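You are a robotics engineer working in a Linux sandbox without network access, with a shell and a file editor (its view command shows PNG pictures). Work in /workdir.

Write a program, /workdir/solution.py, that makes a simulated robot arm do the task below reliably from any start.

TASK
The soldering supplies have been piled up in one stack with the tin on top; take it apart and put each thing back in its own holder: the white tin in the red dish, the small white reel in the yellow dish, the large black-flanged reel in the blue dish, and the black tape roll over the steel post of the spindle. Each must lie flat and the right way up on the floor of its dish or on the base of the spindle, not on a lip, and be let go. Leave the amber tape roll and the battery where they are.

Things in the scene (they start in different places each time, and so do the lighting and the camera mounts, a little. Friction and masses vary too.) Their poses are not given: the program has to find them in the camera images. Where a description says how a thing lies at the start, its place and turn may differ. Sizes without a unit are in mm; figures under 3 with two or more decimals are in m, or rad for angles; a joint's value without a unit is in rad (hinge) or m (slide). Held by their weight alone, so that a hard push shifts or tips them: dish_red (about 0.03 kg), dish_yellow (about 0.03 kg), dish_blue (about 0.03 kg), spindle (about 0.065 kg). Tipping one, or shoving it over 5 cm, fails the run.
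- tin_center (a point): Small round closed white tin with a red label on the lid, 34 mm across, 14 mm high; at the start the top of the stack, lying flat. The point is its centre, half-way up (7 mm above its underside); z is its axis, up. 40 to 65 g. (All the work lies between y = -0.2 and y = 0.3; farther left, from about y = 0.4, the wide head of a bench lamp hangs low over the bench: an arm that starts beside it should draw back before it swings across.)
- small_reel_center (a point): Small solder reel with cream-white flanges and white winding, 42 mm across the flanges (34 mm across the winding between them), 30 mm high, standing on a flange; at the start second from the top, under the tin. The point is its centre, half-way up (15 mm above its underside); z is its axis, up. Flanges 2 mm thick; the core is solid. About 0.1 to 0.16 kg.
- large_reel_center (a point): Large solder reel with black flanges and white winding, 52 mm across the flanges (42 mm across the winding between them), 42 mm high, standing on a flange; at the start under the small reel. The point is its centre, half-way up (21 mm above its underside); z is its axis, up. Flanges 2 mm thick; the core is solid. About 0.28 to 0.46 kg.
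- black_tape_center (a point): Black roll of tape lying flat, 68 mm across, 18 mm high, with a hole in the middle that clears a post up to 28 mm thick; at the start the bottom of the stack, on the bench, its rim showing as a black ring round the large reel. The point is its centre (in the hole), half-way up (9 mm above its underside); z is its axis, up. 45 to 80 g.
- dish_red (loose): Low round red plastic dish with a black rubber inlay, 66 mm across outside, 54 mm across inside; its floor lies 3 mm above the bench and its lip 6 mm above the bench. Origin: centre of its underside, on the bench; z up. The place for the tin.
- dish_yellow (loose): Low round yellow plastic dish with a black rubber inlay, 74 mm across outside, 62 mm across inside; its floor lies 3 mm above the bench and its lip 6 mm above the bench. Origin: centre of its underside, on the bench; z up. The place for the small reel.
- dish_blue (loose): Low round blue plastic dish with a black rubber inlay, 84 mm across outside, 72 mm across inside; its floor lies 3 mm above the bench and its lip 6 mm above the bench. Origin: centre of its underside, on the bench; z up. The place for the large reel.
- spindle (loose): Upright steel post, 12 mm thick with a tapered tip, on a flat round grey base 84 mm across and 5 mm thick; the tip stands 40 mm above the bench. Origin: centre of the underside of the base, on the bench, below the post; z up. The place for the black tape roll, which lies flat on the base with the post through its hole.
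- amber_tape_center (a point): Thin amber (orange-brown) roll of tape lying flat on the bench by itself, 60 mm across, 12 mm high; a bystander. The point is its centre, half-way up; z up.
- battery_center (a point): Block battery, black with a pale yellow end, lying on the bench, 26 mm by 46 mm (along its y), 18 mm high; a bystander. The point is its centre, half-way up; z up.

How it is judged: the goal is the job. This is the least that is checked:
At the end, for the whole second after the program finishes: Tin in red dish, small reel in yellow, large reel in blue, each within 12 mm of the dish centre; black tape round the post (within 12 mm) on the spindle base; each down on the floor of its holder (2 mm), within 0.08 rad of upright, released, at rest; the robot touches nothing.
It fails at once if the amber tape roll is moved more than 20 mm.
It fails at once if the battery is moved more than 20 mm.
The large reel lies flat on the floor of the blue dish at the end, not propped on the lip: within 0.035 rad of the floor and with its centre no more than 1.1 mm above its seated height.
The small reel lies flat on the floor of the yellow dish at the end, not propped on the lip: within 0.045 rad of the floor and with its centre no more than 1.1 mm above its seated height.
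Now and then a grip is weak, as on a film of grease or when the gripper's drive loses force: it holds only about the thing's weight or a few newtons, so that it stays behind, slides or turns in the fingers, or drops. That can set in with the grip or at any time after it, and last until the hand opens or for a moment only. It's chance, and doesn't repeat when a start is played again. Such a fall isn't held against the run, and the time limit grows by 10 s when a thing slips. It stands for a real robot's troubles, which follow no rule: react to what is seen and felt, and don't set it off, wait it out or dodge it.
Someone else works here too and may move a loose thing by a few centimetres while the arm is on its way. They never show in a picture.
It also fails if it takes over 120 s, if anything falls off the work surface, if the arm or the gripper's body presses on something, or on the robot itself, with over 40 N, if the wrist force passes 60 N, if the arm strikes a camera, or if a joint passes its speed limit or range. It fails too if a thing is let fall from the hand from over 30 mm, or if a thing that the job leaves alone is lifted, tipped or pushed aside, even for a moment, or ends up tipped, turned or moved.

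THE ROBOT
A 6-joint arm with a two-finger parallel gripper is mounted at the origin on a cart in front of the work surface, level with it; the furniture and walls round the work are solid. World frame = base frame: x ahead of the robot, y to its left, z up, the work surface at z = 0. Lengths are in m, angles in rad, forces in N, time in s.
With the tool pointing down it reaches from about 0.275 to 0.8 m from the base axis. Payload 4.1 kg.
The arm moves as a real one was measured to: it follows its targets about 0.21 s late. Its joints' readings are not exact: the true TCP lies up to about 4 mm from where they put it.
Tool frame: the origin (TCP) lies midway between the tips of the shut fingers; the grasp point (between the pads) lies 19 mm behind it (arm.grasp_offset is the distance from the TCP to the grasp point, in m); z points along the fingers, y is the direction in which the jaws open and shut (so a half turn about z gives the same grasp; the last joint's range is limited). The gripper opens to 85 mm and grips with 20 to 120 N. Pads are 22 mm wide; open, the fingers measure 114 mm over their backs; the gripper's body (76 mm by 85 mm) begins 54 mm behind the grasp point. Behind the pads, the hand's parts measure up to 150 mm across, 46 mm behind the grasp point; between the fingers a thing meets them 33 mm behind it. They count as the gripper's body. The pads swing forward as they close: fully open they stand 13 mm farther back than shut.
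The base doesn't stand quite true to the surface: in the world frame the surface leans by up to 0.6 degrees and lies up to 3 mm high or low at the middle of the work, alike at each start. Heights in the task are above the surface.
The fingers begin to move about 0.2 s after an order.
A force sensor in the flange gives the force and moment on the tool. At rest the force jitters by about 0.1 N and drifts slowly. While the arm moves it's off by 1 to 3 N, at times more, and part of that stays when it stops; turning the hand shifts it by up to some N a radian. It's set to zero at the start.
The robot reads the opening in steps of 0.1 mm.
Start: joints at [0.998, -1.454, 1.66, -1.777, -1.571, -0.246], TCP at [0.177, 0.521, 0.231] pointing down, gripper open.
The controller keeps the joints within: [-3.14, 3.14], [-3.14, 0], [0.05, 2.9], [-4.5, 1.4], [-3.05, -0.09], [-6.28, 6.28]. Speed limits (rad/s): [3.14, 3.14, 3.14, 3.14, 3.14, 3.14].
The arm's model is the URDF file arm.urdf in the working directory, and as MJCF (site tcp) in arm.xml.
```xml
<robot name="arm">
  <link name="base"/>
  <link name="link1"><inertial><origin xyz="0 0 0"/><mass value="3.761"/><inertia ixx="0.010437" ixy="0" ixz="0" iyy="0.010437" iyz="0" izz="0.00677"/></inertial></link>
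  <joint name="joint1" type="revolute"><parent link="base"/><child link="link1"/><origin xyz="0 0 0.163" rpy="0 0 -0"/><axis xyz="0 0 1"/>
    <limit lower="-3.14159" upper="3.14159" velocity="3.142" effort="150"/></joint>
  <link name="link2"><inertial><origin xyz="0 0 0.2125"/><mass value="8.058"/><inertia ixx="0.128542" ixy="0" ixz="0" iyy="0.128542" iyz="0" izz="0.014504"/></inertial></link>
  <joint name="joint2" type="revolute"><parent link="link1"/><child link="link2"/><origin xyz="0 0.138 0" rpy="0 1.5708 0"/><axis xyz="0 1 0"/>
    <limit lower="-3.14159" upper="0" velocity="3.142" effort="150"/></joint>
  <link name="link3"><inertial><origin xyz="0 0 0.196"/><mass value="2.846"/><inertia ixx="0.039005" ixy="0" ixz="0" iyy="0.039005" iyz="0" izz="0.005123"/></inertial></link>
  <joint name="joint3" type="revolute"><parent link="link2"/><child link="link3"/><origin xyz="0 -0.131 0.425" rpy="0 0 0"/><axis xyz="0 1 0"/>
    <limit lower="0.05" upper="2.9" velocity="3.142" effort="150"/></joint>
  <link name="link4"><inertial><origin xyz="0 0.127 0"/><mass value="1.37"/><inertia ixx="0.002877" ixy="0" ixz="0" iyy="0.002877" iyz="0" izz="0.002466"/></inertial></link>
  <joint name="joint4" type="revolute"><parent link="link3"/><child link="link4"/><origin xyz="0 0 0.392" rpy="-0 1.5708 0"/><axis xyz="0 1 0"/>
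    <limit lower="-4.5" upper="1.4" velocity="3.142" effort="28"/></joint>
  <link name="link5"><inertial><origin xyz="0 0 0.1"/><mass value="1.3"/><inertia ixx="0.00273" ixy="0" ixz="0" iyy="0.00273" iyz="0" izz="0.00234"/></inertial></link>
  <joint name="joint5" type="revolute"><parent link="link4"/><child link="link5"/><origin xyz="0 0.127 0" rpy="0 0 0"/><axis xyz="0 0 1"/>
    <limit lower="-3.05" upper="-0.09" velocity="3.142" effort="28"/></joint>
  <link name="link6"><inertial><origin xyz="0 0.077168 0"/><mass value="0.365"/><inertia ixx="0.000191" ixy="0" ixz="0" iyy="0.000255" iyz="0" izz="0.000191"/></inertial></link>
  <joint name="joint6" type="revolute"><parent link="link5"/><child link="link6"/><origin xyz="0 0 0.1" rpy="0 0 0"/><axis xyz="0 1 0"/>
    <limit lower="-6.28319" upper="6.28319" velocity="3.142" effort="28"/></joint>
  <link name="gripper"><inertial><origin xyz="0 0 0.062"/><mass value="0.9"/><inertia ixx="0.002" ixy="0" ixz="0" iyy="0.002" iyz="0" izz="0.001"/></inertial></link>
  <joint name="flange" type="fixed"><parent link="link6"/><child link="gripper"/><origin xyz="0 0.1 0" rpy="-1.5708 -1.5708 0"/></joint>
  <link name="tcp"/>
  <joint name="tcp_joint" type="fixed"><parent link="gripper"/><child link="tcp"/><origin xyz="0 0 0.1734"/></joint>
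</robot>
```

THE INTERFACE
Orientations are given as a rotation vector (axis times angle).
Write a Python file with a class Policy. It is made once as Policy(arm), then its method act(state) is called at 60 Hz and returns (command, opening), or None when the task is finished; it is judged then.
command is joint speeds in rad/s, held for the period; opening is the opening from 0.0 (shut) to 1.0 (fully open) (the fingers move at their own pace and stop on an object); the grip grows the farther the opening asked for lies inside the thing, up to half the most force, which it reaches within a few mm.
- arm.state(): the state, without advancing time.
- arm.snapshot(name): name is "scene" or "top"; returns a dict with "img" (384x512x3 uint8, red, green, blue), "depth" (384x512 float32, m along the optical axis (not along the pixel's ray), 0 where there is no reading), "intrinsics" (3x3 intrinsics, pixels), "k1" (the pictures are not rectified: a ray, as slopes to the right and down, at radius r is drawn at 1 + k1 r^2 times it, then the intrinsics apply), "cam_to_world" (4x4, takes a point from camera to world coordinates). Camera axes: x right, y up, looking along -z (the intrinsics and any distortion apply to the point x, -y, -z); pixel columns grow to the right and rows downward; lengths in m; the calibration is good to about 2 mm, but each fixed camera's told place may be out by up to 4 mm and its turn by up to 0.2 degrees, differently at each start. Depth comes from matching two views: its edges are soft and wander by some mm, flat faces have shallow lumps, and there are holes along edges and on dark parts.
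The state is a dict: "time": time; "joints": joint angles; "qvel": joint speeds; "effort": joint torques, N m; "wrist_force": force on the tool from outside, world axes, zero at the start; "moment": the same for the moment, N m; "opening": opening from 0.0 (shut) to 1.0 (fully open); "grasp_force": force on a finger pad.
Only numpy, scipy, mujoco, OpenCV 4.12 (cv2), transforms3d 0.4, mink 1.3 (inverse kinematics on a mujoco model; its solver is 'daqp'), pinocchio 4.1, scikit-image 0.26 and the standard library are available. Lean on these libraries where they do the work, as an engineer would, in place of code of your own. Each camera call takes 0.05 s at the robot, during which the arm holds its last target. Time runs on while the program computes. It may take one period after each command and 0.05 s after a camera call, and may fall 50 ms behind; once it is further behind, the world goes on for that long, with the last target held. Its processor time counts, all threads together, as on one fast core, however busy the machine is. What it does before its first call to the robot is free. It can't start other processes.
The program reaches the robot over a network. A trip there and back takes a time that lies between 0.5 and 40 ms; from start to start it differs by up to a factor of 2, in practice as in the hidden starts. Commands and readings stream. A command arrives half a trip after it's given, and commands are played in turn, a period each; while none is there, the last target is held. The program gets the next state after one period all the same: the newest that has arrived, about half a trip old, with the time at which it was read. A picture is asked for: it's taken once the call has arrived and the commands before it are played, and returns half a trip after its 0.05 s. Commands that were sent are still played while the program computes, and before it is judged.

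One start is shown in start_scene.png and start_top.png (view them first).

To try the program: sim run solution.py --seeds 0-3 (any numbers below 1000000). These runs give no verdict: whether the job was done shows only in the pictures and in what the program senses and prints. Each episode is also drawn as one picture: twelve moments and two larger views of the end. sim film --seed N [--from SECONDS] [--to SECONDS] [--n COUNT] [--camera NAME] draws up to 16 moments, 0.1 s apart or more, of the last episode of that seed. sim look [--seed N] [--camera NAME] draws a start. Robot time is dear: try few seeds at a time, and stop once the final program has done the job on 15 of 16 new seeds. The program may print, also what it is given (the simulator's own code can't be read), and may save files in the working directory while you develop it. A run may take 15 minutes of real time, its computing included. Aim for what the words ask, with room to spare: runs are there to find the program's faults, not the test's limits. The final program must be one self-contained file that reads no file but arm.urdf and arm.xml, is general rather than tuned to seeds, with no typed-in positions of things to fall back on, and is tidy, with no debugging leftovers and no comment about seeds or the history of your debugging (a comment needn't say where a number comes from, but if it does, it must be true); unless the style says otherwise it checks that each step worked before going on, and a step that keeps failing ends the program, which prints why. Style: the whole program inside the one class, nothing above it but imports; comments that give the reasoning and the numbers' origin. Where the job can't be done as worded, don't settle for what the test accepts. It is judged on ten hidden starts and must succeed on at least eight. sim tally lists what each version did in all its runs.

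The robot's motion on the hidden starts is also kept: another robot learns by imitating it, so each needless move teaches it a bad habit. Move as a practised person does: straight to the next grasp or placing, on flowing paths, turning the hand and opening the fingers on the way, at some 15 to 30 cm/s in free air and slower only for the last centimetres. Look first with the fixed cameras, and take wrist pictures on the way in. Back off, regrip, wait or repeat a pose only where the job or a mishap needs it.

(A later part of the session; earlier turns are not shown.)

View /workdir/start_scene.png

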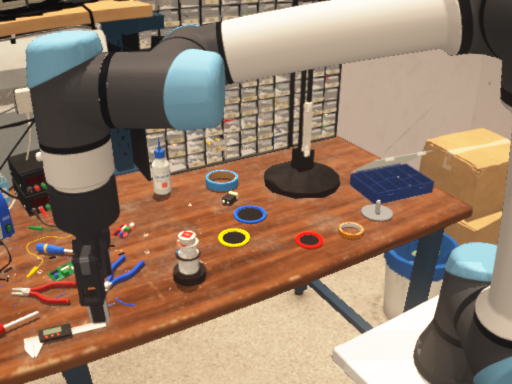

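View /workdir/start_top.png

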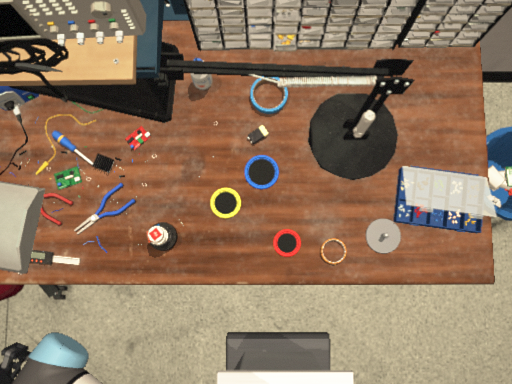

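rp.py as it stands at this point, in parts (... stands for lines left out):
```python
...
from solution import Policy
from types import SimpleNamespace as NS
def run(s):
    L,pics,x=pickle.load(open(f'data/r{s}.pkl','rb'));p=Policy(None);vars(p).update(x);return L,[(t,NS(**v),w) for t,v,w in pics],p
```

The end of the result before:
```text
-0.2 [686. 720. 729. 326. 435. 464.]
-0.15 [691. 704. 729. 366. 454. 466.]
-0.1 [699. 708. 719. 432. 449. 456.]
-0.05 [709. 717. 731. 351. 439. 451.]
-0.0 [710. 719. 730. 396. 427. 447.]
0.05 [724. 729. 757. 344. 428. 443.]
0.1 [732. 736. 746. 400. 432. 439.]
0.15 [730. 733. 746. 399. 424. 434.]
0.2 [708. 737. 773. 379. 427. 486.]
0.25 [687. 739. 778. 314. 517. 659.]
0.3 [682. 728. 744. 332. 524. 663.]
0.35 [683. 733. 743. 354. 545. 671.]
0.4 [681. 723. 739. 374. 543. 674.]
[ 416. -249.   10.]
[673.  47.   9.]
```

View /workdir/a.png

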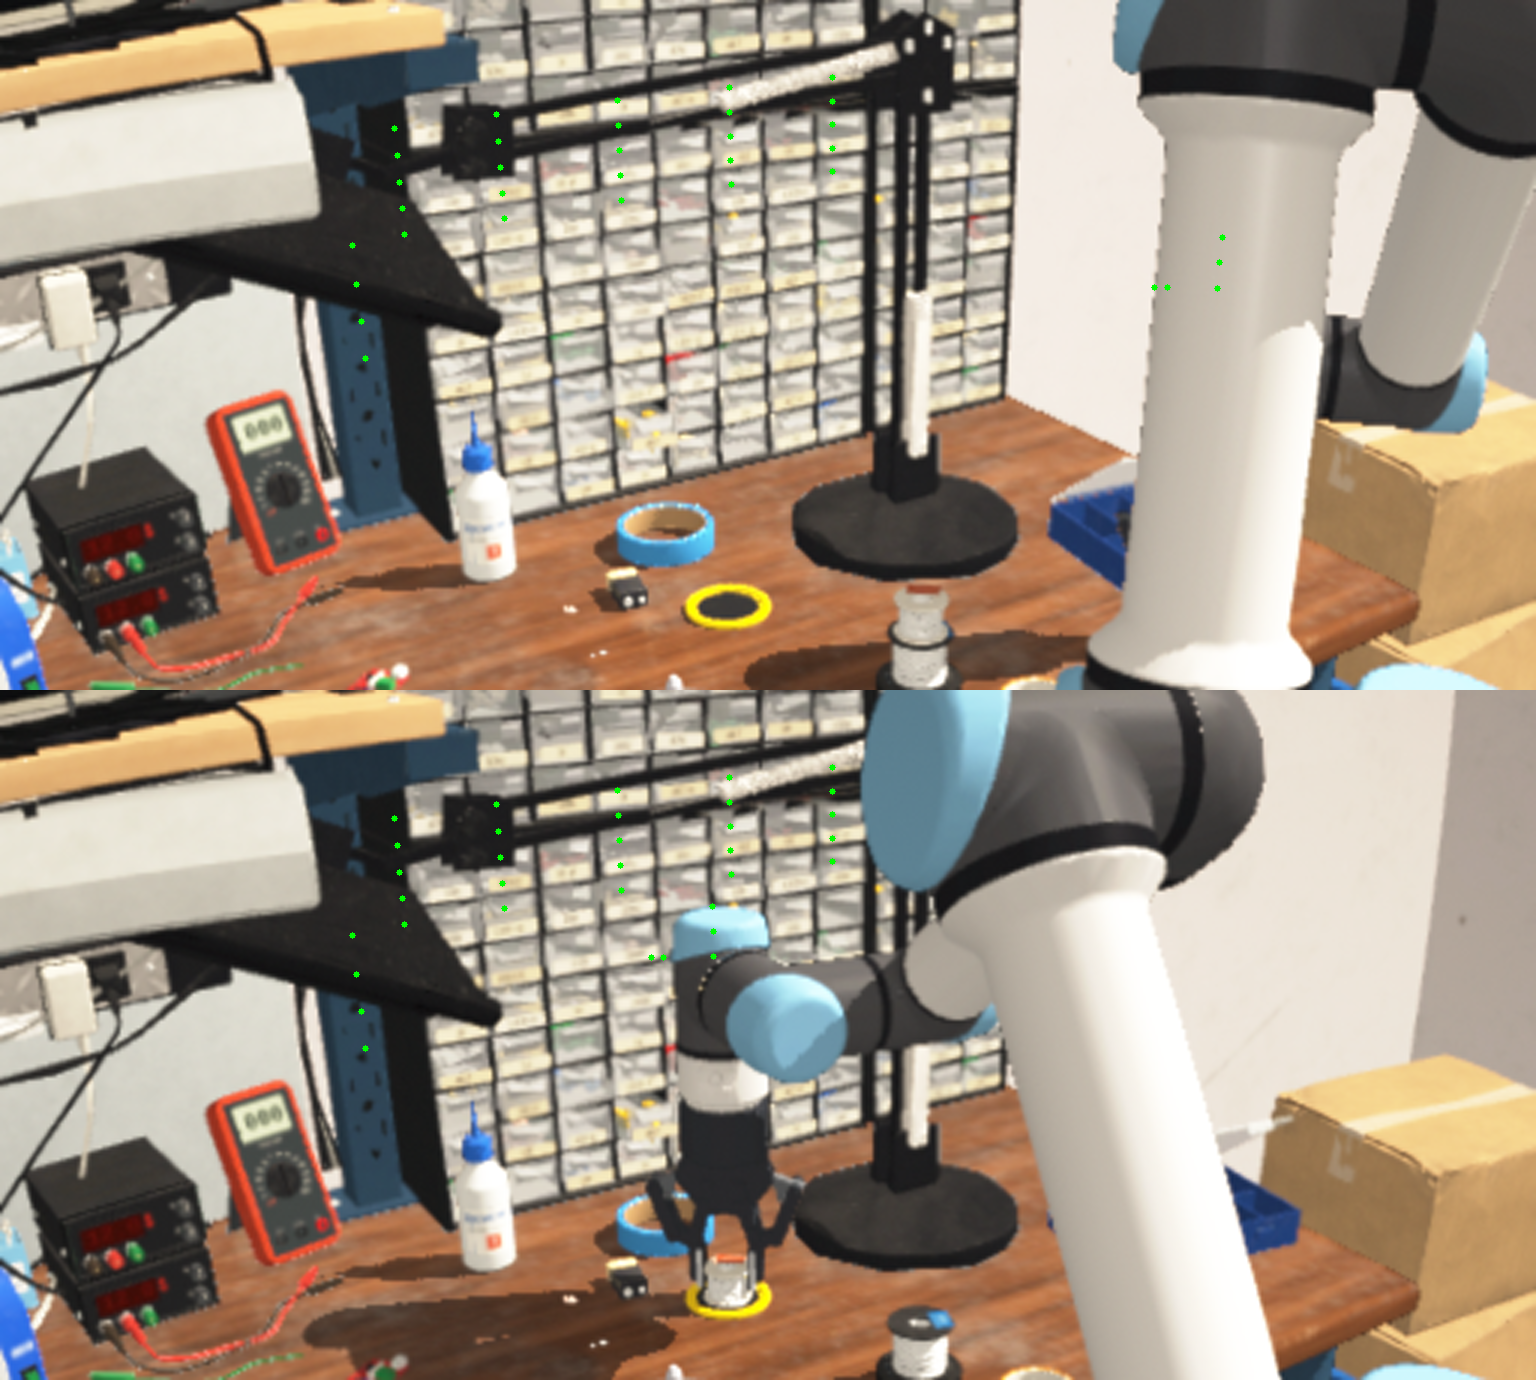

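```bash
cd /workdir; cp solution.py old.py; cat > solution.py <<'E'
from collections import deque
from itertools import product
from types import SimpleNamespace

import cv2
import mujoco
import numpy as np
from scipy.optimize import least_squares
from scipy.spatial.transform import Rotation


class Policy:
    """Takes the stack apart from the top and puts each thing in its holder.

    Depth is too soft to measure with, so things are located by colour, at the heights the task
    gives; depth only tells what is hidden and what is in the way. The arm hides its own work from
    the top camera, so the jaws are held across the scene camera's line of sight, which then looks
    between them. The job is a generator that moves a tool target and yields once per period.
    """

    DT = 1 / 60

    # From the task's description, in m. HOLDER runs from the top of the stack down, and SIZE and
    # POST are (radius, height).
    STROKE = 0.085
    HOLDER = {"tin": "red dish", "small reel": "yellow dish",
              "large reel": "blue dish", "tape": "spindle"}
    SIZE = {"tin": (0.017, 0.014), "small reel": (0.021, 0.030),
            "large reel": (0.026, 0.042), "tape": (0.034, 0.018),
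            "red dish": (0.033, 0.006), "yellow dish": (0.037, 0.006),
            "blue dish": (0.042, 0.006), "spindle": (0.042, 0.005)}
    FLOOR = {"red dish": 0.003, "yellow dish": 0.003, "blue dish": 0.003, "spindle": 0.005}
    POST = (0.006, 0.040)

    # Height of the TCP over a gripped thing's underside: deep, so that a slide does not become a
    # drop, yet with the fingertips some mm clear of the wider thing below. It is negative for the
    # tape because the tips stand about 6 mm behind the TCP when the jaws are that far open.
    GRIP_HEIGHT = {"tin": 0.0035, "small reel": 0.004, "large reel": 0.008, "tape": -0.002}

    # How things look: the colour of a border round the outline, then cylinders painted in turn as
    # (radius, bottom, top in mm, colour of the side, colour of the lid). "-x" is anything but x and
    # None is ignored. The radii of label, holes and inlays were read off the top camera's pictures.
    LOOKS = {
        "tin": (None, [(17, 0, 14, "light", "light"), (11, 14, 14, None, "label")]),
        "small reel": ("-cream", [(21, 0, 2, "cream", "cream"), (17, 2, 28, "cream", None),
                                  (21, 28, 30, "cream", "cream"), (7, 30, 30, None, "-cream")]),
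        "large reel": ("-light", [(26, 0, 2, "dark", "dark"), (21, 2, 40, "light", None),
                                  (26, 40, 42, "dark", "dark"), (8, 42, 42, None, "-dark")]),
        "tape": ("-dark", [(34, 0, 18, "dark", "dark"), (21, 18, 18, None, "-dark")]),
        "red dish": ("-red", [(33, 0, 5, "red", "red"), (22.5, 4, 4, None, "-red")]),
        "yellow dish": ("-yellow", [(37, 0, 5, "yellow", "yellow"), (26.5, 4, 4, None, "-yellow")]),
        "blue dish": ("-blue", [(42, 0, 5, "blue", "blue"), (31.5, 4, 4, None, "-blue")]),
        "spindle": ("-light", [(42, 0, 5, "light", "light"), (7, 5, 40, None, None)]),
    }

    # The part of the bench that is searched: from its front edge to nearly the arm's full reach,
    # and well beyond the task's range of y on both sides.
    MIDDLE = np.array([0.55, 0.05])
    HALF_AREA = np.array([0.22, 0.39])

    # Speeds in m/s. Contact is stiff and the arm lags: a touch-down at CREEP was measured at 20 N.
    CRUISE, NEAR, GLANCE, CREEP = 0.28, 0.12, 0.08, 0.012
    ACCEL = 1.0  # m/s^2
    TURN = 1.5   # rad/s, about half the wrist's limit
    FIRM = 20    # N on a pad; sound grips were measured at about 60 N, weak ones at 10 N or less

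    class GiveUp(Exception):
        """A step keeps failing; the message says which."""

    def __init__(self, arm):
        cv2.setNumThreads(0)  # the time of all threads counts, so more of them gain nothing
        self.arm = arm
        self.model = mujoco.MjModel.from_xml_path("arm.xml")
        self.data = mujoco.MjData(self.model)
        self.state = arm.state()

        # What is asked of the robot. Yaw is the direction in which the jaws open.
        self.joints = np.array(self.state["joints"])
        self.target, axes = self.tool_pose(self.joints)
        self.yaw = np.arctan2(axes[1, 1], axes[0, 1])
        self.opening = 1.0
        self.speed = 0.0

        # What is felt.
        self.recent_fz = deque(maxlen=30)
        self.least_grip = np.inf

        # What is learnt about the cameras and the surroundings.
        self.mount = {"top": np.zeros(6), "scene": np.zeros(6)}  # corrections: shift, turn
        self.eye = None                     # where the scene camera is
        self.plane = np.zeros(3)            # the bench: two slopes and its height at MIDDLE
        self.offset = np.zeros(3)           # a place by the joints minus that place as seen
        self.sightings = 0                  # how many measurements the offset is the mean of
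        self.clutter = np.empty((0, 4))     # posts on the bench: x, y, top, radius
        self.overhead = np.empty((0, 3))    # points under what hangs over the bench

        # What is believed about the things.
        self.where = {}         # centres of the undersides; a carried thing has no entry
        self.placed = set()     # set down in their holders
        self.confirmed = set()  # and seen there since
        self.unsure = set()     # to be looked for before going on

        self.steps = self.job()

    def act(self, state):
        self.state = state
        self.recent_fz.append(state["wrist_force"][2])
        self.least_grip = min(self.least_grip, state["grasp_force"])
        try:
            next(self.steps)
        except StopIteration:
            return None
        except self.GiveUp as reason:
            self.report(f"stopped, because {reason}")
            return None
        speeds = (self.solve_joints() - self.joints) / self.DT
        speeds /= max(1.0, np.abs(speeds).max() / 2.2)  # 70 % of the joints' limit
        self.joints = self.joints + speeds * self.DT
        return speeds, self.opening

    def report(self, text):
        print(f"{self.state['time']:.1f} s: {text}")

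    # ------------------------------------------------------------------ the job

    def job(self):
        self.first_look()
        tries = dict.fromkeys(self.HOLDER, 0)
        while left := [name for name in self.HOLDER if name not in self.placed]:
            name = left[0]
            tries[name] += 1
            if tries[name] > 5:
                raise self.GiveUp(f"five tries did not get the {name} to the {self.HOLDER[name]}")
            if self.unsure:
                yield from self.search()
            if (yield from self.reach(name)) and (yield from self.grip(name)):
                yield from self.place(name)
            if len(self.placed) == len(self.HOLDER):
                yield from self.finish()
        for name in sorted(self.placed - self.confirmed):
            self.report(f"the {name} was set down, but no picture confirms its place")
        self.report(f"done; {len(self.confirmed)} of 4 things were seen in their holders")

    def reach(self, name):
        """Brings the open fingers round a thing, with a glance at it from just above."""
        gap, grasp = self.gap(name), self.grasp_point(name)
        above = self.up(self.overlap(name) + 0.012)
        # With one yaw for both ends of the carry, a camera error along the pads cancels out.
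        yaw = self.choose_yaw([grasp, self.seat_point(name)], gap, self.facing_yaw(grasp))
        self.opening = gap / self.STROKE
        for _ in range(3):
            yield from self.follow(self.arch(grasp + above, yaw, gap), yaw, end_speed=self.GLANCE)
            if not self.track(name, self.look("scene")):
                return False
            planned, grasp = grasp, self.grasp_point(name)
            if np.linalg.norm(grasp - planned) < 0.009:
                break
            self.report(f"the {name} has moved")
            yaw = self.choose_yaw([grasp], gap, yaw)
        else:
            return False

        free = np.median(self.recent_fz)
        if (yield from self.follow(self.descent(grasp), top_speed=self.NEAR,
                                   until=lambda: self.state["wrist_force"][2] > free + 8)):
            self.report(f"a finger met something on the way down to the {name}")
            self.target = self.tcp() + self.up(0.003)
            self.unsure.add(name)
            return False
        # The lagging arm covers the last centimetre while the fingers get going.
        yield from self.wait(0.4, lambda: self.tcp()[2] < grasp[2] + 0.012)
        return True

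    def grip(self, name):
        """Closes on a thing and tells whether the grip has the right width and is firm."""
        width = 2 * self.SIZE[name][0]
        for _ in range(2):
            # The pads swing down as they close and press the thing on its support, so they meet
            # it at 70 mm/s, half their own pace.
            for gap in [*np.arange(width + 0.012, width - 0.005, -0.07 * self.DT), width - 0.014]:
                self.opening = gap / self.STROKE
                yield
            top = self.look("top")  # costs no time: the fingers are 0.2 s behind their orders
            yield
            yield from self.wait(
                0.5, lambda: self.state["grasp_force"] > 2 * self.FIRM or not self.holds(name))
            felt = self.state["opening"] * self.STROKE
            if not self.holds(name) or felt > width + 0.002:
                self.report(f"the fingers stopped at {felt * 1000:.0f} mm: not an upright {name}")
                self.unsure.add(name)
                yield from self.let_go(name)
                return False
            if self.state["grasp_force"] > self.FIRM:
                scene = self.look("scene")
                self.align_hand(name, scene)
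                self.survey([top, scene], [name, *sorted(self.placed - self.confirmed)], name)
                return True
            self.report(f"the grip on the {name} is weak")
            yield from self.let_go(name)
        return False

    def place(self, name):
        """Carries the gripped thing to its holder, sets it down and lets go."""
        holder, gap = self.HOLDER[name], self.gap(name)
        origin = self.where.pop(name)
        # High enough for the scene camera to see the dish under the thing, or 15 mm over the post.
        above = self.up(0.050 if holder == "spindle" else 0.035)
        # Straight up at first, so that a thing that stays behind is not dragged off the stack.
        lift = self.overlap(name) - 0.008
        self.least_grip = np.inf
        for _ in range(5):
            seat = self.seat_point(name)
            yaw = self.choose_yaw([seat], gap, self.yaw)
            path, lift = self.arch(seat + above, yaw, gap, name, lift), 0.0
            if (yield from self.follow(path, yaw, end_speed=self.GLANCE,
                                       until=lambda: not self.holds(name))):
                break
            scene = self.look("scene")
            if not self.track(holder, scene):
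                yield from self.search(name)
            elif np.linalg.norm(self.seat_point(name) - seat) > 0.007:
                self.report(f"the {holder} has moved")
            elif (yield from self.lower(name, self.sag(name, scene))):
                break
            else:
                self.report(f"the {name} met something well above the {holder}'s floor")
                self.unsure.add(holder)
                yield from self.search(name)
        else:
            raise self.GiveUp(f"the {name} cannot be set down on the {holder}")
        if not self.holds(name):
            yield from self.after_slip(name, origin)
            return

        self.opening = gap / self.STROKE
        yield
        self.where[name] = self.seat(name)
        self.placed.add(name)
        scene, top = self.look("scene"), self.look("top")  # while the fingers get going
        self.align_hand(name, scene)
        self.survey([top, scene], self.HOLDER, name)
        yield from self.let_go(name)

    def lower(self, name, sag):
        """Lowers the thing until it lands or is lost; False if it lands impossibly high."""
        seat = self.seat_point(name)
        free = np.median(self.recent_fz)

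        def landed():
            # 5 N is clear of the sensor's 1 to 3 N in motion. A weak grip cannot pass on that
            # much, since the thing slides up the pads, and then the height has to tell.
            weak = self.state["grasp_force"] < self.FIRM
            return (not self.holds(name) or self.state["wrist_force"][2] > free + 5
                    or (weak and self.tcp()[2] < seat[2] + 0.001))

        # Creep over the last 4.5 mm, for the bench may lie 3 mm high, or as soon as the grip
        # falters, for the thing then hangs lower by an unknown amount.
        self.least_grip = np.inf
        yield from self.follow(self.descent(seat + self.up(0.0045 + sag)),
                               top_speed=self.NEAR, end_speed=self.CREEP,
                               until=lambda: landed() or self.least_grip < self.FIRM)
        if not landed():
            yield from self.follow(self.descent(seat - self.up(0.006)),
                                   top_speed=self.CREEP, until=landed)
        self.speed = 0.0
        self.target[2] = self.tcp()[2]  # the target runs ahead of the arm and would press on
        return not self.holds(name) or self.target[2] - seat[2] < self.overlap(name)

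    def let_go(self, name):
        self.opening = self.gap(name) / self.STROKE
        width = 2 * self.SIZE[name][0] / self.STROKE
        if not (yield from self.wait(
                1.5, lambda: self.state["opening"] > width and self.state["grasp_force"] < 1)):
            raise self.GiveUp(f"the fingers do not open from the {name}")

    def after_slip(self, name, origin):
        """A thing that stayed behind can be taken again at once; any other must be sought."""
        self.report(f"the {name} slipped out of the fingers")
        yield from self.let_go(name)
        fit = self.locate(name, self.both_views(), origin, 0.02)
        if fit.found and fit.seen > 0.7 and np.linalg.norm(fit.at - origin) < 0.008:
            self.where[name] = fit.at
        else:
            self.where[name] = origin
            self.unsure.add(name)

    def search(self, held=None):
        """Clears the cameras' view and finds everything that has been lost track of."""
        yield from self.stand_back(held)
        for _ in range(3):
            views = self.both_views()
            self.survey(views, self.HOLDER, held)
            for name in sorted(self.unsure):
                self.find_anywhere(name, views)
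            if not self.unsure:
                return
            yield from self.wait(0.5)  # it may still be rolling
        raise self.GiveUp(f"the {min(self.unsure)} is nowhere to be seen lying flat, right way up")

    def finish(self):
        """Lifts the fingers clear, and goes farther only if a thing is yet to be seen in place."""
        yield from self.follow(np.linspace(self.target, self.target + self.up(0.045), 30))
        self.survey(self.both_views(), self.HOLDER)
        yield from self.wait(0.2)
        if self.placed - self.confirmed:
            yield from self.stand_back()
            self.survey(self.both_views(), self.HOLDER)

    def stand_back(self, held=None):
        # In front of the bench for the top camera, and over the scene camera's lines of sight.
        spot = np.array([0.28, 0.20, 0.29])
        yield from self.follow(self.arch(spot, self.yaw, self.STROKE, held))
        yield from self.wait(0.2)

    # ------------------------------------------------------------ keeping track

    def first_look(self):
        """Finds the bench, the holders and the stack, and makes the two cameras agree."""
        top, scene = self.both_views()
        self.eye = scene.origin
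        # Only the slopes: depth puts the bench's height out by more than the task's 3 mm.
        self.plane[:2] = np.mean([self.fit_bench(view)[:2] for view in (top, scene)], axis=0)
        lower_things = list(self.HOLDER)[1:]
        under_tin = sum(self.SIZE[name][1] for name in lower_things)
        pairs = []
        for name in ["tin", *self.FLOOR]:
            start = self.on_bench(self.MIDDLE) + self.up(under_tin if name == "tin" else 0)
            fit = self.locate(name, [top], start, self.HALF_AREA)
            if not fit.found:
                raise self.GiveUp(f"the top camera does not show the {name}")
            self.where[name] = fit.at
            other = self.locate(name, [scene], fit.at, 0.03)
            if other.found and other.seen > 0.8:
                pairs.append(np.array([fit.at, other.at]) + self.up(self.SIZE[name][1]))
        if pairs:
            self.register(top, scene, np.array(pairs))
        for name, at in self.where.items():
            self.where[name] = self.locate(name, [top], at + self.up(self.plane[2]), 0.012).at
        # The layers lie within some mm of each other; each is measured once it is uncovered.
        below = self.where["tin"]
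        for name in lower_things:
            below = self.where[name] = below - self.up(self.SIZE[name][1])
        self.map_clutter(top)
        self.map_overhead(top)

    def register(self, top, scene, pairs):
        """Finds the likeliest errors of both mounts and of the bench's height, given points seen
        by both cameras to about 1 mm."""
        # The task's bounds of 4 mm, 0.2 degrees and 3 mm as standard deviations (over root 3).
        spread = np.array(2 * (3 * [0.0023] + 3 * [0.002]) + [0.0017])

        def misfit(x):
            errors, hits = x * spread, []
            for k, view in enumerate((top, scene)):
                shift, turn = errors[6 * k:6 * k + 6].reshape(2, 3)
                rays, origin = pairs[:, k] - view.origin, view.origin + shift
                rays = rays + np.cross(turn, rays)
                drop = pairs[:, k, 2:] + errors[12] - origin[2]
                hits.append(origin[:2] + rays[:, :2] * drop / rays[:, 2:])
            return np.r_[x, (hits[0] - hits[1]).ravel() / 0.001]

        change = least_squares(misfit, np.zeros(13), method="lm", ftol=1e-3).x * spread
        self.plane[2] = change[12]
        self.mount = {"top": change[:6], "scene": change[6:12]}
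        self.correct(top)
        self.correct(scene)

    def track(self, name, scene):
        """Checks the hand's goal, which someone may have moved a few cm; False if it is gone."""
        views = [scene]
        fit = self.locate(name, views, self.where[name], 0.07)
        if not fit.found or fit.seen < 0.5:
            views.append(self.look("top"))
            fit = self.locate(name, views, self.where[name], 0.07)
        if fit.found:
            self.believe(name, fit)
        elif self.locate(name, views, self.where[name], 0).missing:
            self.report(f"the {name} is not where it was")
            self.unsure.add(name)
        return name not in self.unsure

    def believe(self, name, fit):
        # The low scene camera judges range poorly: without the top one, small shifts count little.
        shift = fit.at - self.where[name]
        trust = 1.0 if np.linalg.norm(shift) > 0.009 or fit.seen_from_top > 0.8 else 0.3
        self.where[name] = self.where[name] + trust * shift

    def survey(self, views, names, in_hand=None):
        """Refreshes these things' holders, checks those placed and measures the next to take."""
        for name in names:
            holder = self.HOLDER[name]
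            if not (name == "tape" and name in self.placed):  # the tape covers the spindle's base
                fit = self.locate(holder, views, self.where[holder], 0.07)
                if fit.found:
                    self.believe(holder, fit)
            if name in self.placed and name != in_hand:
                self.check_placed(name, views)
        waiting = [name for name in names if name not in self.placed and name != in_hand]
        if waiting:
            fit = self.locate(waiting[0], views, self.where[waiting[0]], 0.012)
            if fit.found and fit.seen > 0.8:
                self.believe(waiting[0], fit)

    def check_placed(self, name, views):
        seat = self.seat(name)
        fit = self.locate(name, views, seat, 0.03)
        if fit.found and np.linalg.norm(fit.at - seat) < 0.009:  # a dish's lip is met at 10 mm
            self.where[name] = fit.at
            self.confirmed.add(name)
        elif fit.seen > 0.8 and (fit.found or fit.missing):
            self.report(f"the {name} does not sit properly on the {self.HOLDER[name]}")
            self.placed.discard(name)
            self.confirmed.discard(name)
            self.unsure.add(name)

    def find_anywhere(self, name, views):
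        """Looks all over the bench and, for a fallen thing, on top of all the others."""
        fits = [self.locate(name, views, self.on_bench(self.MIDDLE), self.HALF_AREA)]
        if name in self.HOLDER:
            for other, at in self.where.items():
                if other != name:
                    support = at + self.up(self.FLOOR.get(other, self.SIZE[other][1]))
                    fits.append(self.locate(name, views, support, 0.024))
        # A reel on its side bears some likeness to an upright one, so the match has to be good.
        fits = [fit for fit in fits if fit.found and fit.score > 0.55 * fit.seen]
        if fits:
            self.where[name] = max(fits, key=lambda fit: fit.score).at
            self.unsure.discard(name)

    def align_hand(self, name, view):
        """The jaws centre a gripped thing on the true TCP, so along them the place where it is
        seen measures the offset between the cameras and the joints."""
        # The pale pads merge with the small reel, and a hand turned far hides the thing.
        if name == "small reel" or abs(self.facing_yaw(view.tcp) - self.yaw) > 0.7:
            return
        expected = np.r_[(view.tcp - self.offset)[:2], self.where[name][2]]
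        fit = self.locate(name, [view], expected, 0.012)
        if fit.found:
            jaws = np.array([np.cos(self.yaw), np.sin(self.yaw), 0])
            self.sightings += 1
            self.offset += jaws * (jaws @ (expected - fit.at)) / self.sightings

    def sag(self, name, view):
        """How much lower than it was gripped the carried thing may hang."""
        expected = view.tcp - self.offset - self.up(self.GRIP_HEIGHT[name])
        fit = self.locate(name, [view], expected, 0.045)
        most = min(0.025, self.overlap(name) - 0.004)
        faltered = self.least_grip < self.FIRM
        if not fit.found or fit.seen < 0.6:
            return most if faltered else 0.003
        # A thing that hangs lower than supposed seems to be nearer to the camera.
        ray = expected - view.origin
        sag = (fit.at - expected)[:2] @ ray[:2] * ray[2] / (ray[:2] @ ray[:2])
        return np.clip(sag + (0.003 if faltered else -0.001), 0, most)

    # ------------------------------------------------------------------- seeing

    def both_views(self):
        return [self.look("top"), self.look("scene")]

    def look(self, name):
        before = self.arm.state()
        shot = self.arm.snapshot(name)
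        after = self.arm.state()
        # The arm may be moving, and the picture is 0.05 s older than the state that follows it.
        back = min(1.0, 0.05 / max(after["time"] - before["time"], 1e-3))
        joints = after["joints"] + back * (before["joints"] - after["joints"])
        pose = shot["cam_to_world"]
        view = SimpleNamespace(name=name, img=shot["img"], depth=shot["depth"],
                               k=shot["intrinsics"], k1=shot["k1"], axes=pose[:3, :3],
                               origin=pose[:3, 3], tcp=self.tool_pose(joints)[0])
        self.correct(view)
        view.wood = self.wood_level(view)
        return view

    def correct(self, view):
        change = self.mount[view.name]
        view.origin = view.origin + change[:3]
        view.axes = Rotation.from_rotvec(change[3:]).as_matrix() @ view.axes

    def wood_level(self, view):
        """Exposure changes from picture to picture; the brown bench is the yardstick for it."""
        pixels, _ = self.project(view, self.grid(self.on_bench(self.MIDDLE), self.HALF_AREA, 0.01))
        r, _, b = cv2.split(cv2.remap(view.img, pixels, None, cv2.INTER_NEAREST))
        return float(np.median(r[r > 1.4 * b]))

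    @staticmethod
    def grid(centre, half, step):
        """A level grid of world points, x down the rows and y along them."""
        nx, ny = np.round(np.broadcast_to(half, 2) / step).astype(int)
        points = np.empty((2 * nx + 1, 2 * ny + 1, 3), np.float32)
        points[..., 0] = centre[0] + step * np.arange(-nx, nx + 1)[:, None]
        points[..., 1] = centre[1] + step * np.arange(-ny, ny + 1)
        points[..., 2] = centre[2]
        return points

    @staticmethod
    def project(view, points):
        """Pixels and depths of a grid of points."""
        turn = np.diag([1, -1, -1]) @ view.axes.T
        x, y, depth = cv2.split(cv2.transform(points, np.c_[turn, -turn @ view.origin]))
        x, y = x / depth, y / depth
        bend = 1 + float(view.k1) * (x * x + y * y)
        return cv2.transform(cv2.merge([x * bend, y * bend]), view.k[:2]), depth

    def surface(self, view, points):
        """Where the rays through a grid of points meet something; NaN without a reading."""
        pixels, expected = self.project(view, points)
        depth = cv2.remap(view.depth, pixels, None, cv2.INTER_NEAREST)
        depth[depth == 0] = np.nan
        return view.origin + (points - view.origin) * (depth / expected)[..., None]

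    def fit_bench(self, view):
        points = self.surface(view, self.grid([*self.MIDDLE, 0], self.HALF_AREA, 0.008))
        points = points[np.abs(points[..., 2]) < 0.02]
        terms = np.c_[points[:, :2] - self.MIDDLE, np.ones(len(points))]
        plane = np.array([0, 0, np.median(points[:, 2])])
        for _ in range(3):
            near = np.abs(terms @ plane - points[:, 2]) < 0.009  # the bench scatters by 4 mm
            plane = np.linalg.lstsq(terms[near], points[near, 2], rcond=None)[0]
        return plane

    def map_clutter(self, top):
        """Maps everything on the bench that is not part of the job."""
        cells = self.grid(self.on_bench(self.MIDDLE), self.HALF_AREA + 0.06, 0.003)
        picture = cv2.remap(top.img, self.project(top, cells)[0], None, cv2.INTER_LINEAR)
        points = self.surface(top, cells) - self.up(self.fit_bench(top)[2])
        heights = points[..., 2]
        # Low things drown in the depth's noise, so whatever stands out from the wood is taken to
        # be 18 mm high, like the battery.
        odd = cv2.absdiff(picture, cv2.medianBlur(picture, 31)).max(axis=2) > 45
        # The soft edges of things overhead trail down to the bench, and are not really there.
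        fringe = cv2.dilate((heights > 0.25).astype(np.uint8), np.ones((15, 15))) > 0
        points = np.r_[cells[odd & (np.abs(heights) < 0.025)] + self.up(0.018),
                       points[(heights > 0.02) & ~fringe]]
        for name, at in self.where.items():
            blur = 0.02 if name == "tape" else 0.008  # the tall stack smears farther than a dish
            distances = np.linalg.norm(points[:, :2] - at[:2], axis=1)
            points = points[distances > self.SIZE[name][0] + blur]
        points = self.thin_out(points, 0.008)
        self.clutter = np.c_[points, np.full(len(points), 0.003)]

    def map_overhead(self, top):
        """Maps the lamp and the shelves, which hang at about the height of the wrist."""
        points = self.surface(top, self.grid([0.6, 0.1, 0.4], [0.24, 0.4], 0.004))
        heights = np.nan_to_num(points[..., 2])
        solid = (heights > 0.25) & (heights > cv2.dilate(heights, np.ones((5, 5))) - 0.04)
        # Only their tops are seen; the scene camera shows the lamp's arm some 40 mm deep.
        self.overhead = self.thin_out(points[solid], 0.015) - self.up(0.04)

    @staticmethod
    def thin_out(points, spacing):
        return points[np.unique(np.round(points / spacing) @ [1, 1e3, 1e6], return_index=True)[1]]

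    def colours(self, view, points):
        """For a grid of points: whether each is in view, the height of what is seen there, and how
        far that has each colour, from 0 to 1."""
        pixels, expected = self.project(view, points)
        r, g, b = cv2.split(cv2.remap(view.img, pixels, None, cv2.INTER_LINEAR).astype(np.float32))
        depth = cv2.remap(view.depth, pixels, None, cv2.INTER_NEAREST)
        depth[depth == 0] = np.nan
        visible = 1 - cv2.dilate((depth < expected - 0.06).astype(np.float32), np.ones((3, 3)))
        heights = view.origin[2] + (points[..., 2] - view.origin[2]) * depth / expected
        most, least = np.maximum(np.maximum(r, g), b), np.minimum(np.minimum(r, g), b)
        scale = most + 20  # the 20 keeps the noise in black from passing for colour
        bright, yellowness = r / view.wood, (2 * g - r - b) / scale

        def over(value, limit, width):
            return np.clip((value - limit) / width + 0.5, 0, 1)

        # Each limit lies between what pictures show for that colour and for the wood. The tin's
        # label pales in strong light, so it goes by hue.
        colours = {
            "red": over((r - 2 * g + b) / scale, 0.45, 0.2),
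            "label": (over((r - g) / scale, 0.25, 0.2)
                      * over(0.19, (g - b) / (most - least + 10), 0.1)),
            "yellow": over(yellowness, 0.3, 0.3),
            "blue": over((b - r) / scale, 0.35, 0.3),
            "light": over(0.28, (most - least) / scale, 0.16) * over(bright, 0.58, 0.2),
            "dark": over(0.33, (r - b) / scale, 0.12) * over(0.72, bright, 0.2)}
        # Cream takes in the small reel's orange label, which would otherwise notch its outline,
        # and from above it leaves out the reel's grey hole.
        cream = colours["light"] * (over(bright, 0.95, 0.25) if view.name == "top" else 1)
        orange = over(bright, 1.3, 0.15) * over(0.05, yellowness, 0.1) * (1 - colours["red"])
        return visible, heights, {**colours, "cream": np.maximum(cream, orange)}

    def sketch(self, name, view, at, half, step):
        """The area of each colour of a thing, cast from the camera on the plane of its top."""
        border, cylinders = self.LOOKS[name]
        cells = self.grid(np.zeros(3), half, step) * 1000
        x, y = cells[:, :1, 0], cells[:1, :, 1]
        ex, ey, ez = ((view.origin - at) * 1000).tolist()
        face = self.SIZE[name][1] * 1000

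        def cover(radius, low, high):
            # Each slice of a cylinder becomes a disc scaled about the camera; take the nearest.
            scale = np.clip(1 - (x * ex + y * ey) / (ex * ex + ey * ey),
                            (ez - face) / (ez - low), (ez - face) / (ez - high))
            distance = np.sqrt((x - ex * (1 - scale)) ** 2 + (y - ey * (1 - scale)) ** 2)
            return np.clip((radius * scale - distance) / (step * 1000) + 0.5, 0, 1)

        coats = [(border, cover(radius + 5, low, high))  # 5 mm is about two pixels
                 for radius, low, high, _, _ in cylinders if high > low]
        for radius, low, high, side, lid in cylinders:
            if high > low:
                coats.append((side, cover(radius, low, high)))
            coats.append((lid, cover(radius, high, high)))
        areas = {}
        for colour, coat in coats:
            for area in areas.values():
                area *= 1 - coat
            if colour:
                areas[colour] = areas.get(colour, 0) + coat
        # Slivers under 150 square mm are lost in the blur.
        return {colour: area for colour, area in areas.items() if area.sum() * step ** 2 > 150e-6}

    def match(self, name, views, near, reach, step):
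        """Slides a thing's sketch over the views, at the height of `near` over the bench. Returns
        the best place, and how each colour in each view scores there and how much of it is seen."""
        radius, height = self.SIZE[name]
        spots = self.grid(near, reach, step)
        reach = (np.array(spots.shape[:2]) // 2) * step
        total, parts = -self.unlikeliness(name, spots, near), []
        for view in views:
            ray = view.origin - near
            half = np.ceil((radius + 0.006 + height * np.abs(ray[:2]) / ray[2]) / step) * step
            areas = self.sketch(name, view, near, half, step)
            cells = self.grid(near + self.up(height), reach + half, step)
            visible, heights, colours = self.colours(view, cells)
            shown = [colour for colour in areas if colour in colours]
            body = sum(areas[colour] for colour in shown)
            for colour in shown:
                # A colour counts in its own area, and against wherever another one is due.
                area = areas[colour]
                weights = (area - (body - area) - areas.get("-" + colour, 0)) / area.sum()
                scores = cv2.matchTemplate(colours[colour] * visible, weights, cv2.TM_CCORR)
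                total += scores / len(shown)
                # A hole in the depth may be the black hand, unless it has the right colour.
                in_view = visible * np.where(np.isnan(heights), colours[colour], 1)
                parts.append((view.name, colour, len(shown), scores, in_view, area / area.sum()))
            if step > 0.001:  # depth can tell the stack's white layers apart, but nothing finer
                too_low = (heights < near[2] - 0.015).astype(np.float32)
                total -= cv2.matchTemplate(too_low, body / body.sum(), cv2.TM_CCORR)
        i, j = np.unravel_index(np.argmax(total), total.shape)
        return near + self.on_bench(spots[i, j]) - self.on_bench(near), [
            SimpleNamespace(camera=camera, colour=colour, share=1 / count, score=scores[i, j],
                            seen=(in_view[i:i + area.shape[0], j:j + area.shape[1]] * area).sum())
            for camera, colour, count, scores, in_view, area in parts]

    def unlikeliness(self, name, spots, near):
        """A slight pull to the expected place, and a bar on places inside another thing."""
        cost = np.minimum(5 * np.linalg.norm(spots - near, axis=2), 0.1)
        radius, height = self.SIZE[name]
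        for other, at in self.where.items():
            if name in self.HOLDER and other in self.HOLDER and other != name:
                other_radius, other_height = self.SIZE[other]
                if min(near[2] + height, at[2] + other_height) - max(near[2], at[2]) > 0.007:
                    distances = np.linalg.norm(spots[..., :2] - at[:2], axis=2)
                    cost += distances < max(radius, other_radius)
        return cost

    def locate(self, name, views, near, reach):
        """Finds a thing within `reach` of `near`, to 1 mm. Each clear view adds 1 to `seen` and
        some 0.6 to 0.95 to `score`. A hidden thing is neither `found` nor `missing`."""
        at = near
        if np.any(reach):
            at, _ = self.match(name, views, at, reach, 0.003)
        if np.max(reach) > 0.1:  # the sketch was drawn in the perspective of another place
            at, _ = self.match(name, views, at, 0.015, 0.003)
        at, parts = self.match(name, views, at, 0.004, 0.001)
        score = sum(part.share * part.score for part in parts)
        seen = sum(part.share * part.seen for part in parts)
        # Each of its colours must show in some view, and in every view that has it in plain sight.
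        own = {colour for *_, side, lid in self.LOOKS[name][1] for colour in (side, lid)
               if colour and not colour.startswith("-")}
        agreed = (own == {part.colour for part in parts if part.score > 0.12}
                  and all(part.score > 0.12 for part in parts if part.seen > 0.7))
        # An arc of a bright dish is proof enough, but black and white also occur on the arm.
        enough = 0.18 if "dish" in name or np.linalg.norm(at - near) < 0.007 else 0.4
        return SimpleNamespace(
            at=at, score=score, seen=seen,
            seen_from_top=sum(part.share * part.seen for part in parts if part.camera == "top"),
            found=agreed and score > max(enough, 0.35 * seen),
            missing=seen > 0.3 and score < 0.2 * seen)

    # ----------------------------------------------------------------- planning

    @staticmethod
    def up(height):
        return np.array([0, 0, height])

    def on_bench(self, point):
        return np.r_[point[:2], self.plane @ np.r_[point[:2] - self.MIDDLE, 1]]

    def gap(self, name):
        """The opening for going round a thing: 14 mm to spare on each side, if the jaws allow."""
        return min(self.STROKE, 2 * self.SIZE[name][0] + 0.028)

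    def overlap(self, name):
        """How far the TCP lies below the top of the gripped thing."""
        return self.SIZE[name][1] - self.GRIP_HEIGHT[name]

    def seat(self, name):
        holder = self.HOLDER[name]
        return self.where[holder] + self.up(self.FLOOR[holder])

    def grasp_point(self, name):
        return self.where[name] + self.offset + self.up(self.GRIP_HEIGHT[name])

    def seat_point(self, name):
        return self.seat(name) + self.offset + self.up(self.GRIP_HEIGHT[name])

    def holds(self, name):
        # A firm grip reads 3 to 5 mm under the thing's width; empty fingers go on to 14 mm under.
        return self.state["opening"] * self.STROKE > 2 * self.SIZE[name][0] - 0.011

    def facing_yaw(self, point):
        """The nearest yaw at which the scene camera looks between the fingers."""
        yaw = np.arctan2(point[1] - self.eye[1], point[0] - self.eye[0]) + np.pi / 2
        return yaw + np.pi * np.round((self.yaw - yaw) / np.pi)

    def obstacles(self):
        """All that stands on the bench, as upright posts (x, y, top, radius) by the joints."""
        posts = [[*(at + self.up(self.SIZE[name][1])), self.SIZE[name][0]]
                 for name, at in self.where.items()]
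        posts.append([*(self.where["spindle"] + self.up(self.POST[1])), self.POST[0]])
        return np.r_[posts, self.clutter] + np.r_[self.offset, 0]

    @staticmethod
    def around(things, points, margin):
        """Those rows of `things` that lie within a margin of the box round the points."""
        low, high = points[:, :2].min(axis=0) - margin, points[:, :2].max(axis=0) + margin
        return things[np.all((things[:, :2] > low) & (things[:, :2] < high), axis=1)]

    def clearance(self, posts, points, yaw, gap, held=None):
        """For each place of the TCP, the room between the posts and the hand with its load."""
        posts = self.around(posts, points, 0.13)
        dx, dy, dz = (posts[:, k] - points[:, k, None] for k in range(3))
        cos, sin = np.reshape(np.cos(yaw), (-1, 1)), np.reshape(np.sin(yaw), (-1, 1))
        along, across = np.abs(dx * cos + dy * sin), np.abs(dy * cos - dx * sin)
        # Boxes (half length, half width, bottom over the TCP) after the gripper's description:
        # the fingers open and on their forward swing, then the knuckles and the body.
        boxes = [(g / 2 + 0.015, 0.012, 0.013 * (g / self.STROKE) ** 3) for g in (gap, gap - 0.018)]
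        boxes += [(gap / 4 + 0.054, 0.02, 0.045), (0.043, 0.038, 0.07)]
        rooms = [np.maximum(np.maximum(along - length, across - width) - posts[:, 3], bottom - dz)
                 for length, width, bottom in boxes]
        if held:
            rooms.append(np.maximum(np.hypot(dx, dy) - self.SIZE[held][0] - posts[:, 3],
                                    -self.GRIP_HEIGHT[held] - dz))
        return np.min(rooms, axis=(0, 2), initial=1.0)

    def headroom(self, points):
        """The same between what hangs overhead and the wrist, which in the scene camera's pictures
        is under 45 mm in radius and ends 335 mm over the TCP."""
        overhead = self.around(self.overhead, points, 0.08)
        dx, dy, dz = (overhead[:, k] - points[:, k, None] for k in range(3))
        return np.maximum(np.hypot(dx, dy) - 0.045, dz - 0.335).min(axis=1, initial=1.0)

    def choose_yaw(self, points, gap, wanted):
        """The wanted yaw, turned as little as it takes to keep the hand off the neighbours."""
        turns = np.radians(np.arange(-90, 91, 10))
        posts, merit = self.obstacles(), -0.005 * np.abs(turns)  # a radian is worth 5 mm of room
        for point in points:
            beside = posts[np.linalg.norm(posts[:, :2] - point[:2], axis=1) > 0.012]
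            room = self.clearance(beside, np.tile(point, (len(turns), 1)), wanted + turns, gap)
            merit += np.minimum(room, 0.012) + 2 * np.minimum(room, 0.004)
        return wanted + turns[np.argmax(merit)]

    def arch(self, goal, yaw, gap, held=None, lift=0.0):
        """A path that rises clear of what is under the hand and bows over to the goal, as low as
        the obstacles allow: a thing that slips then has little way to fall."""
        start, posts = self.target, self.obstacles()
        span = np.linalg.norm(goal[:2] - start[:2])
        if span < 0.007:
            return np.linspace(start, goal, 30)
        under = posts[np.linalg.norm(posts[:, :2] - start[:2], axis=1) < 0.03]
        column = start + np.outer(np.arange(lift, 0.12, 0.003), [0, 0, 1])
        foot = column[np.argmax(self.clearance(under, column, self.yaw, gap, held) > 0.006)]
        best, least_short = None, np.inf
        for across, path in self.bows(foot, goal):
            done, points = across[::3], path[::3]
            room = np.array([
                self.clearance(posts, points, self.yaw + (yaw - self.yaw) * done, gap, held),
                self.headroom(points)])
            # 16 mm of room is wanted, but near an end no more can be had than the end itself has.
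            possible = np.minimum(room[:, :1] + 0.15 * span * done,
                                  room[:, -1:] + 0.15 * span * (1 - done)) - 0.003
            short = np.max(np.minimum(possible, 0.016) - room)
            if short < least_short - 0.001:
                best, least_short = path, short
            if short <= 0:
                break
        return np.r_[np.linspace(start, foot, 12), best]

    @staticmethod
    def bows(foot, goal):
        """Candidate paths, the most direct first, each with the share of the way done along it."""
        u = np.linspace(0, 1, 61)
        across, bow = (1 - np.cos(np.pi * u)) / 2, 1 - np.abs(2 * u - 1) ** 3
        x, y, slope = (foot + np.outer(across, goal - foot)).T
        if foot[1] > 0.4:  # beside the lamp's head: stay drawn back until it is passed
            x = foot[0] + (goal[0] - foot[0]) * across ** 3
        ends = np.where(u < 0.5, foot[2], goal[2])
        climbed = across if goal[2] > foot[2] else 1 - across
        # A sloping bow, higher and higher ones to get over things, and flat ones to pass under.
        profiles = [slope + min(0.02, np.linalg.norm(goal[:2] - foot[:2]) / 5) * bow]
        profiles += [ends + (ends.max() + rise - ends) * bow for rise in (0.008, 0.025, 0.045, 0.08)]
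        profiles += [ends.min() + np.ptp(ends) * climbed ** power + 0.005 * bow for power in (1, 2)]
        # What hangs overhead is at the back of the bench, so a detour swings towards the robot.
        for swing, z in product((0, 0.03, 0.06), profiles):
            yield across, np.c_[x - swing * 4 * across * (1 - across), y, z]

    def descent(self, goal):
        """A way down that makes any sideways correction early and ends vertically."""
        u = np.linspace(0, 1, 40)
        sideways = 1 - np.clip(1 - 2.5 * u, 0, 1) ** 2
        return self.target + (goal - self.target) * np.c_[sideways, sideways, u]

    # ------------------------------------------------------------------- moving

    def follow(self, path, yaw=None, top_speed=CRUISE, end_speed=0.0, until=None):
        """Moves the target along a path, turning the hand on the way; True if `until` stops it."""
        path = path[np.r_[True, np.linalg.norm(np.diff(path, axis=0), axis=1) > 1e-6]]
        if len(path) < 3:
            return False
        first_yaw, turn = self.yaw, 0 if yaw is None else yaw - self.yaw
        times = self.timing(path, top_speed, end_speed)
        count = int(np.ceil(max(times[-1], 1.5 * abs(turn) / self.TURN) / self.DT))
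        for u in np.arange(1, count + 1) / count:
            self.target = np.array([np.interp(u * times[-1], times, axis) for axis in path.T])
            self.yaw = first_yaw + turn * u * u * (3 - 2 * u)  # peaks at 1.5 times its mean rate
            yield
            if until and until():
                self.speed = 0.0
                return True
        self.speed = end_speed
        return False

    def timing(self, path, top_speed, end_speed):
        """When to be at each point: slower in bends, and braking more gently than speeding up."""
        legs = np.diff(path, axis=0)
        lengths = np.linalg.norm(legs, axis=1)
        kinks = np.linalg.norm(np.diff(legs / lengths[:, None], axis=0), axis=1)
        radii = (lengths[1:] + lengths[:-1]) / 2 / (kinks + 1e-9)
        speed = np.r_[self.speed, np.sqrt(1.5 * self.ACCEL * radii), end_speed].clip(max=top_speed)
        for i, length in enumerate(lengths):
            speed[i + 1] = min(speed[i + 1], np.sqrt(speed[i] ** 2 + 2 * self.ACCEL * length))
        for i, length in reversed(list(enumerate(lengths))):
            speed[i] = min(speed[i], np.sqrt(speed[i + 1] ** 2 + 1.2 * self.ACCEL * length))
        return np.r_[0, np.cumsum(2 * lengths / (speed[1:] + speed[:-1]))]

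    def wait(self, seconds, until=None):
        for _ in range(round(seconds / self.DT)):
            if until and until():
                return True
            yield
        return False

    def tcp(self):
        return self.tool_pose(self.state["joints"])[0]

    def tool_pose(self, joints):
        self.data.qpos[:] = joints
        mujoco.mj_kinematics(self.model, self.data)
        site = self.data.site("tcp")
        return site.xpos.copy(), site.xmat.reshape(3, 3).copy()

    def solve_joints(self):
        """Joints for the target, tool down. It moves under 5 mm a period: two Newton steps do."""
        cos, sin = np.cos(self.yaw), np.sin(self.yaw)
        wanted = np.array([[-sin, cos, 0], [cos, sin, 0], [0, 0, -1]])
        joints, jacobian, site = self.joints.copy(), np.zeros((6, 6)), self.model.site("tcp").id
        for _ in range(2):
            position, axes = self.tool_pose(joints)
            mujoco.mj_comPos(self.model, self.data)
            mujoco.mj_jacSite(self.model, self.data, jacobian[:3], jacobian[3:], site)
            error = np.r_[self.target - position, Rotation.from_matrix(wanted @ axes.T).as_rotvec()]
            joints += np.linalg.solve(jacobian, error)
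        return joints
E
cat > e5.py <<'E'
from ed import *
f='mkdev.py'
rep("s.raw=np.nan;r=super().sag(n,v);s.notes.append('sag %.1f/%.1f grip%.0f'%(s.raw*1000,r*1000,s.least_grip))","r=super().sag(n,v);s.notes.append('\\\\n  %s yaw%.0f sag %.1f grip%.0f'%(n,np.degrees(s.yaw-s.facing_yaw(s.target)),r*1000,s.least_grip))",f)
s=open(f).read();a=s.index("s.notes.append('\\\\n  %.1f %s w");b=s.index(";return r",a);s=s[:a]+"s.notes.append(s.offset[:2]*1000)"+s[b:]
s=s.replace("s.notes=[]","s.notes=[];s.touches=[]").replace("    def job(s):","    def lower(s,n,g):\n        r=yield from super().lower(n,g);s.touches.append(s.target[2]-s.seat_point(n)[2]);return r\n    def job(s):")
s=s.replace("np.array(s.touches)*1000)","np.array(s.touches)*1000,'headroom %.0f'%(s.headroom(np.array(s.log)[::4,4:7]).min()*1000))").replace("clutter=s.clutter,","clutter=s.clutter,overhead=s.overhead,")
s=s.replace("    def job(s):","    def stand_back(s,h=None):\n        s.report('standback');yield from super().stand_back(h)\n    def job(s):").replace("        yield from s.stand_back()\n","        yield from Base.stand_back(s)\n")
open(f,'w').write(s)
rep("p=Policy(None)","p=Policy(NS(state=lambda:load(0)['st']))",'rp.py')
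E
python3 e5.py; cat > v.py <<'E'
from rp import *
import time
np.set_printoptions(precision=0)
for s,t0,n in((21,6,'tin'),(22,11,'small reel'),(24,11,'small reel'),(24,17,'small reel'),(25,19,'large reel'),(26,18,'large reel'),(27,16,'large reel'),(28,7,'tin'),(29,17.5,'large reel'),(29,22,'large reel')):
    L,pics,p=run(s);X=[min([x for x in pics if x[1].name==c],key=lambda x:abs(x[0]-t0)) for c in('top','scene')];V=[x[1] for x in X];p.where=X[0][2];p.unsure={n};p.find_anywhere(n,V);f=p.locate(n,V,p.on_bench(p.MIDDLE),p.HALF_AREA);print(s,n,p.unsure,round(f.score/f.seen,2),f.found)
class Arm:
    def snapshot(s,n): return s.d[n][0]
    def state(s): return s.d['st']
for i in(*range(12),20,31):
    a=Arm();a.d=load(i);p=Policy(a);t=time.process_time();p.first_look();print(i,round(time.process_time()-t,2),len(p.overhead),p.where['blue dish']*1000,p.headroom(np.array([p.seat_point(n)+p.up(.035) for n in p.HOLDER]))*1000,p.headroom(np.array([[.63,.25,.04],[.45,.34,.12],[.71,.1,.04]]))*1000)
E
python3 v.py; bash go.sh 31; bash go.sh 37
```

```text
21 tin set() 0.8 True
22 small reel set() 0.87 True
24 small reel {'small reel'} 0.53 True
24 small reel {'small reel'} 0.53 True
25 large reel set() 0.82 True
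26 large reel {'large reel'} 0.46 False
27 large reel set() 0.83 True
28 tin {'tin'} 0.25 False
29 large reel set() 0.69 True
29 large reel set() 0.7 True
0 0.09 631 [477.   5.  -0.] [1000. 1000. 1000. 1000.] [  4.  29. -14.]
1 0.09 598 [416. -52.  -0.] [113.  18. 240. 117.] [  2.  37. -14.]
2 0.08 610 [558. 269.  -1.] [272. 433.  76.  83.] [  2.  32. -11.]
3 0.08 648 [441. -96.   0.] [ 18. 227. 209. 132.] [  5.  24. -11.]
4 0.08 600 [431. 215.  -2.] [1000. 1000. 1000. 1000.] [  2.  31. -10.]
5 0.09 645 [573. 285.  -1.] [1000. 1000. 1000. 1000.] [  8.  32. -16.]
6 0.09 634 [443. 120.  -1.] [1000. 1000. 1000. 1000.] [  8.  34. -19.]
7 0.09 597 [452. -20.  -1.] [161. 125. 203.  21.] [  2.  32. -12.]
8 0.09 655 [ 466. -142.    1.] [1000. 1000. 1000. 1000.] [ 5. 33. -8.]
9 0.09 625 [511.   7.   0.] [209. 398. 288. 106.] [ 6. 30. -7.]
10 0.1 648 [482. 232.  -1.] [1000. 1000. 1000. 1000.] [  7.  31. -18.]
11 0.09 623 [ 415. -125.    1.] [1000. 1000. 1000. 1000.] [  3.  31. -19.]
20 0.08 594 [412. 187.  -1.] [219.   5. 227. 114.] [  2.  33. -14.]
31 0.08 623 [489. 184.  -1.] [190. -11. 159.  90.] [  8.  30. -13.]
seed 31: ran (26.41 s, 0.2 s of it while the program computed)
  peaks : {'wrist_N': 20.48, 'joint_speed': 0.64}; upsets: ['dish_red was moved 18 mm at 4.4 s']
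    5.2 s: the red dish has moved
    22.7 s: done; 4 of 4 things were seen in their holders
    [-0.1  0.9] 
      tin yaw23 sag 0.4 grip58 [ 0.  -0.6] [ 0.  -0.6] 
      small reel yaw-12 sag 0.0 grip58 [ 0.  -0.6] [-0.2 -1. ] 
      large reel yaw-11 sag 0.0 grip59 [-0.7 -1.6] [-0.7 -1.6] 
      tape yaw-4 sag 0.0 grip61 [-0.9 -1.9]
    touches [ 0.7 -0.1  0.5  0.6] headroom -13
    FINAL [-1.  3.] [0. 3.] [0. 3.] [0. 1.]
1 run
seed 37: ran (36.7 s, 0.34 s of it while the program computed)
  peaks : {'wrist_N': 22.85, 'joint_speed': 0.55}
    22.7 s: the tape slipped out of the fingers
    23.1 s: standback
    33.1 s: done; 4 of 4 things were seen in their holders
    [0. 0.] 
      tin yaw-21 sag 0.0 grip58 [-2.1 -1.9] [-2.1 -1.9] 
      small reel yaw-10 sag 1.4 grip58 [-2.1 -1.9] [-2.1 -1.9] 
      large reel yaw-20 sag 0.0 grip59 [-2.6 -2.3] [-2.6 -2.3] [-2.6 -2.3] 
      tape yaw3 sag 0.4 grip61 [-2.6 -2.4]
    touches [0.5 0.9 0.8 0.8] headroom 14
    FINAL [3. 3.] [0. 2.] [0. 3.] [-1.  0.]
1 run
```

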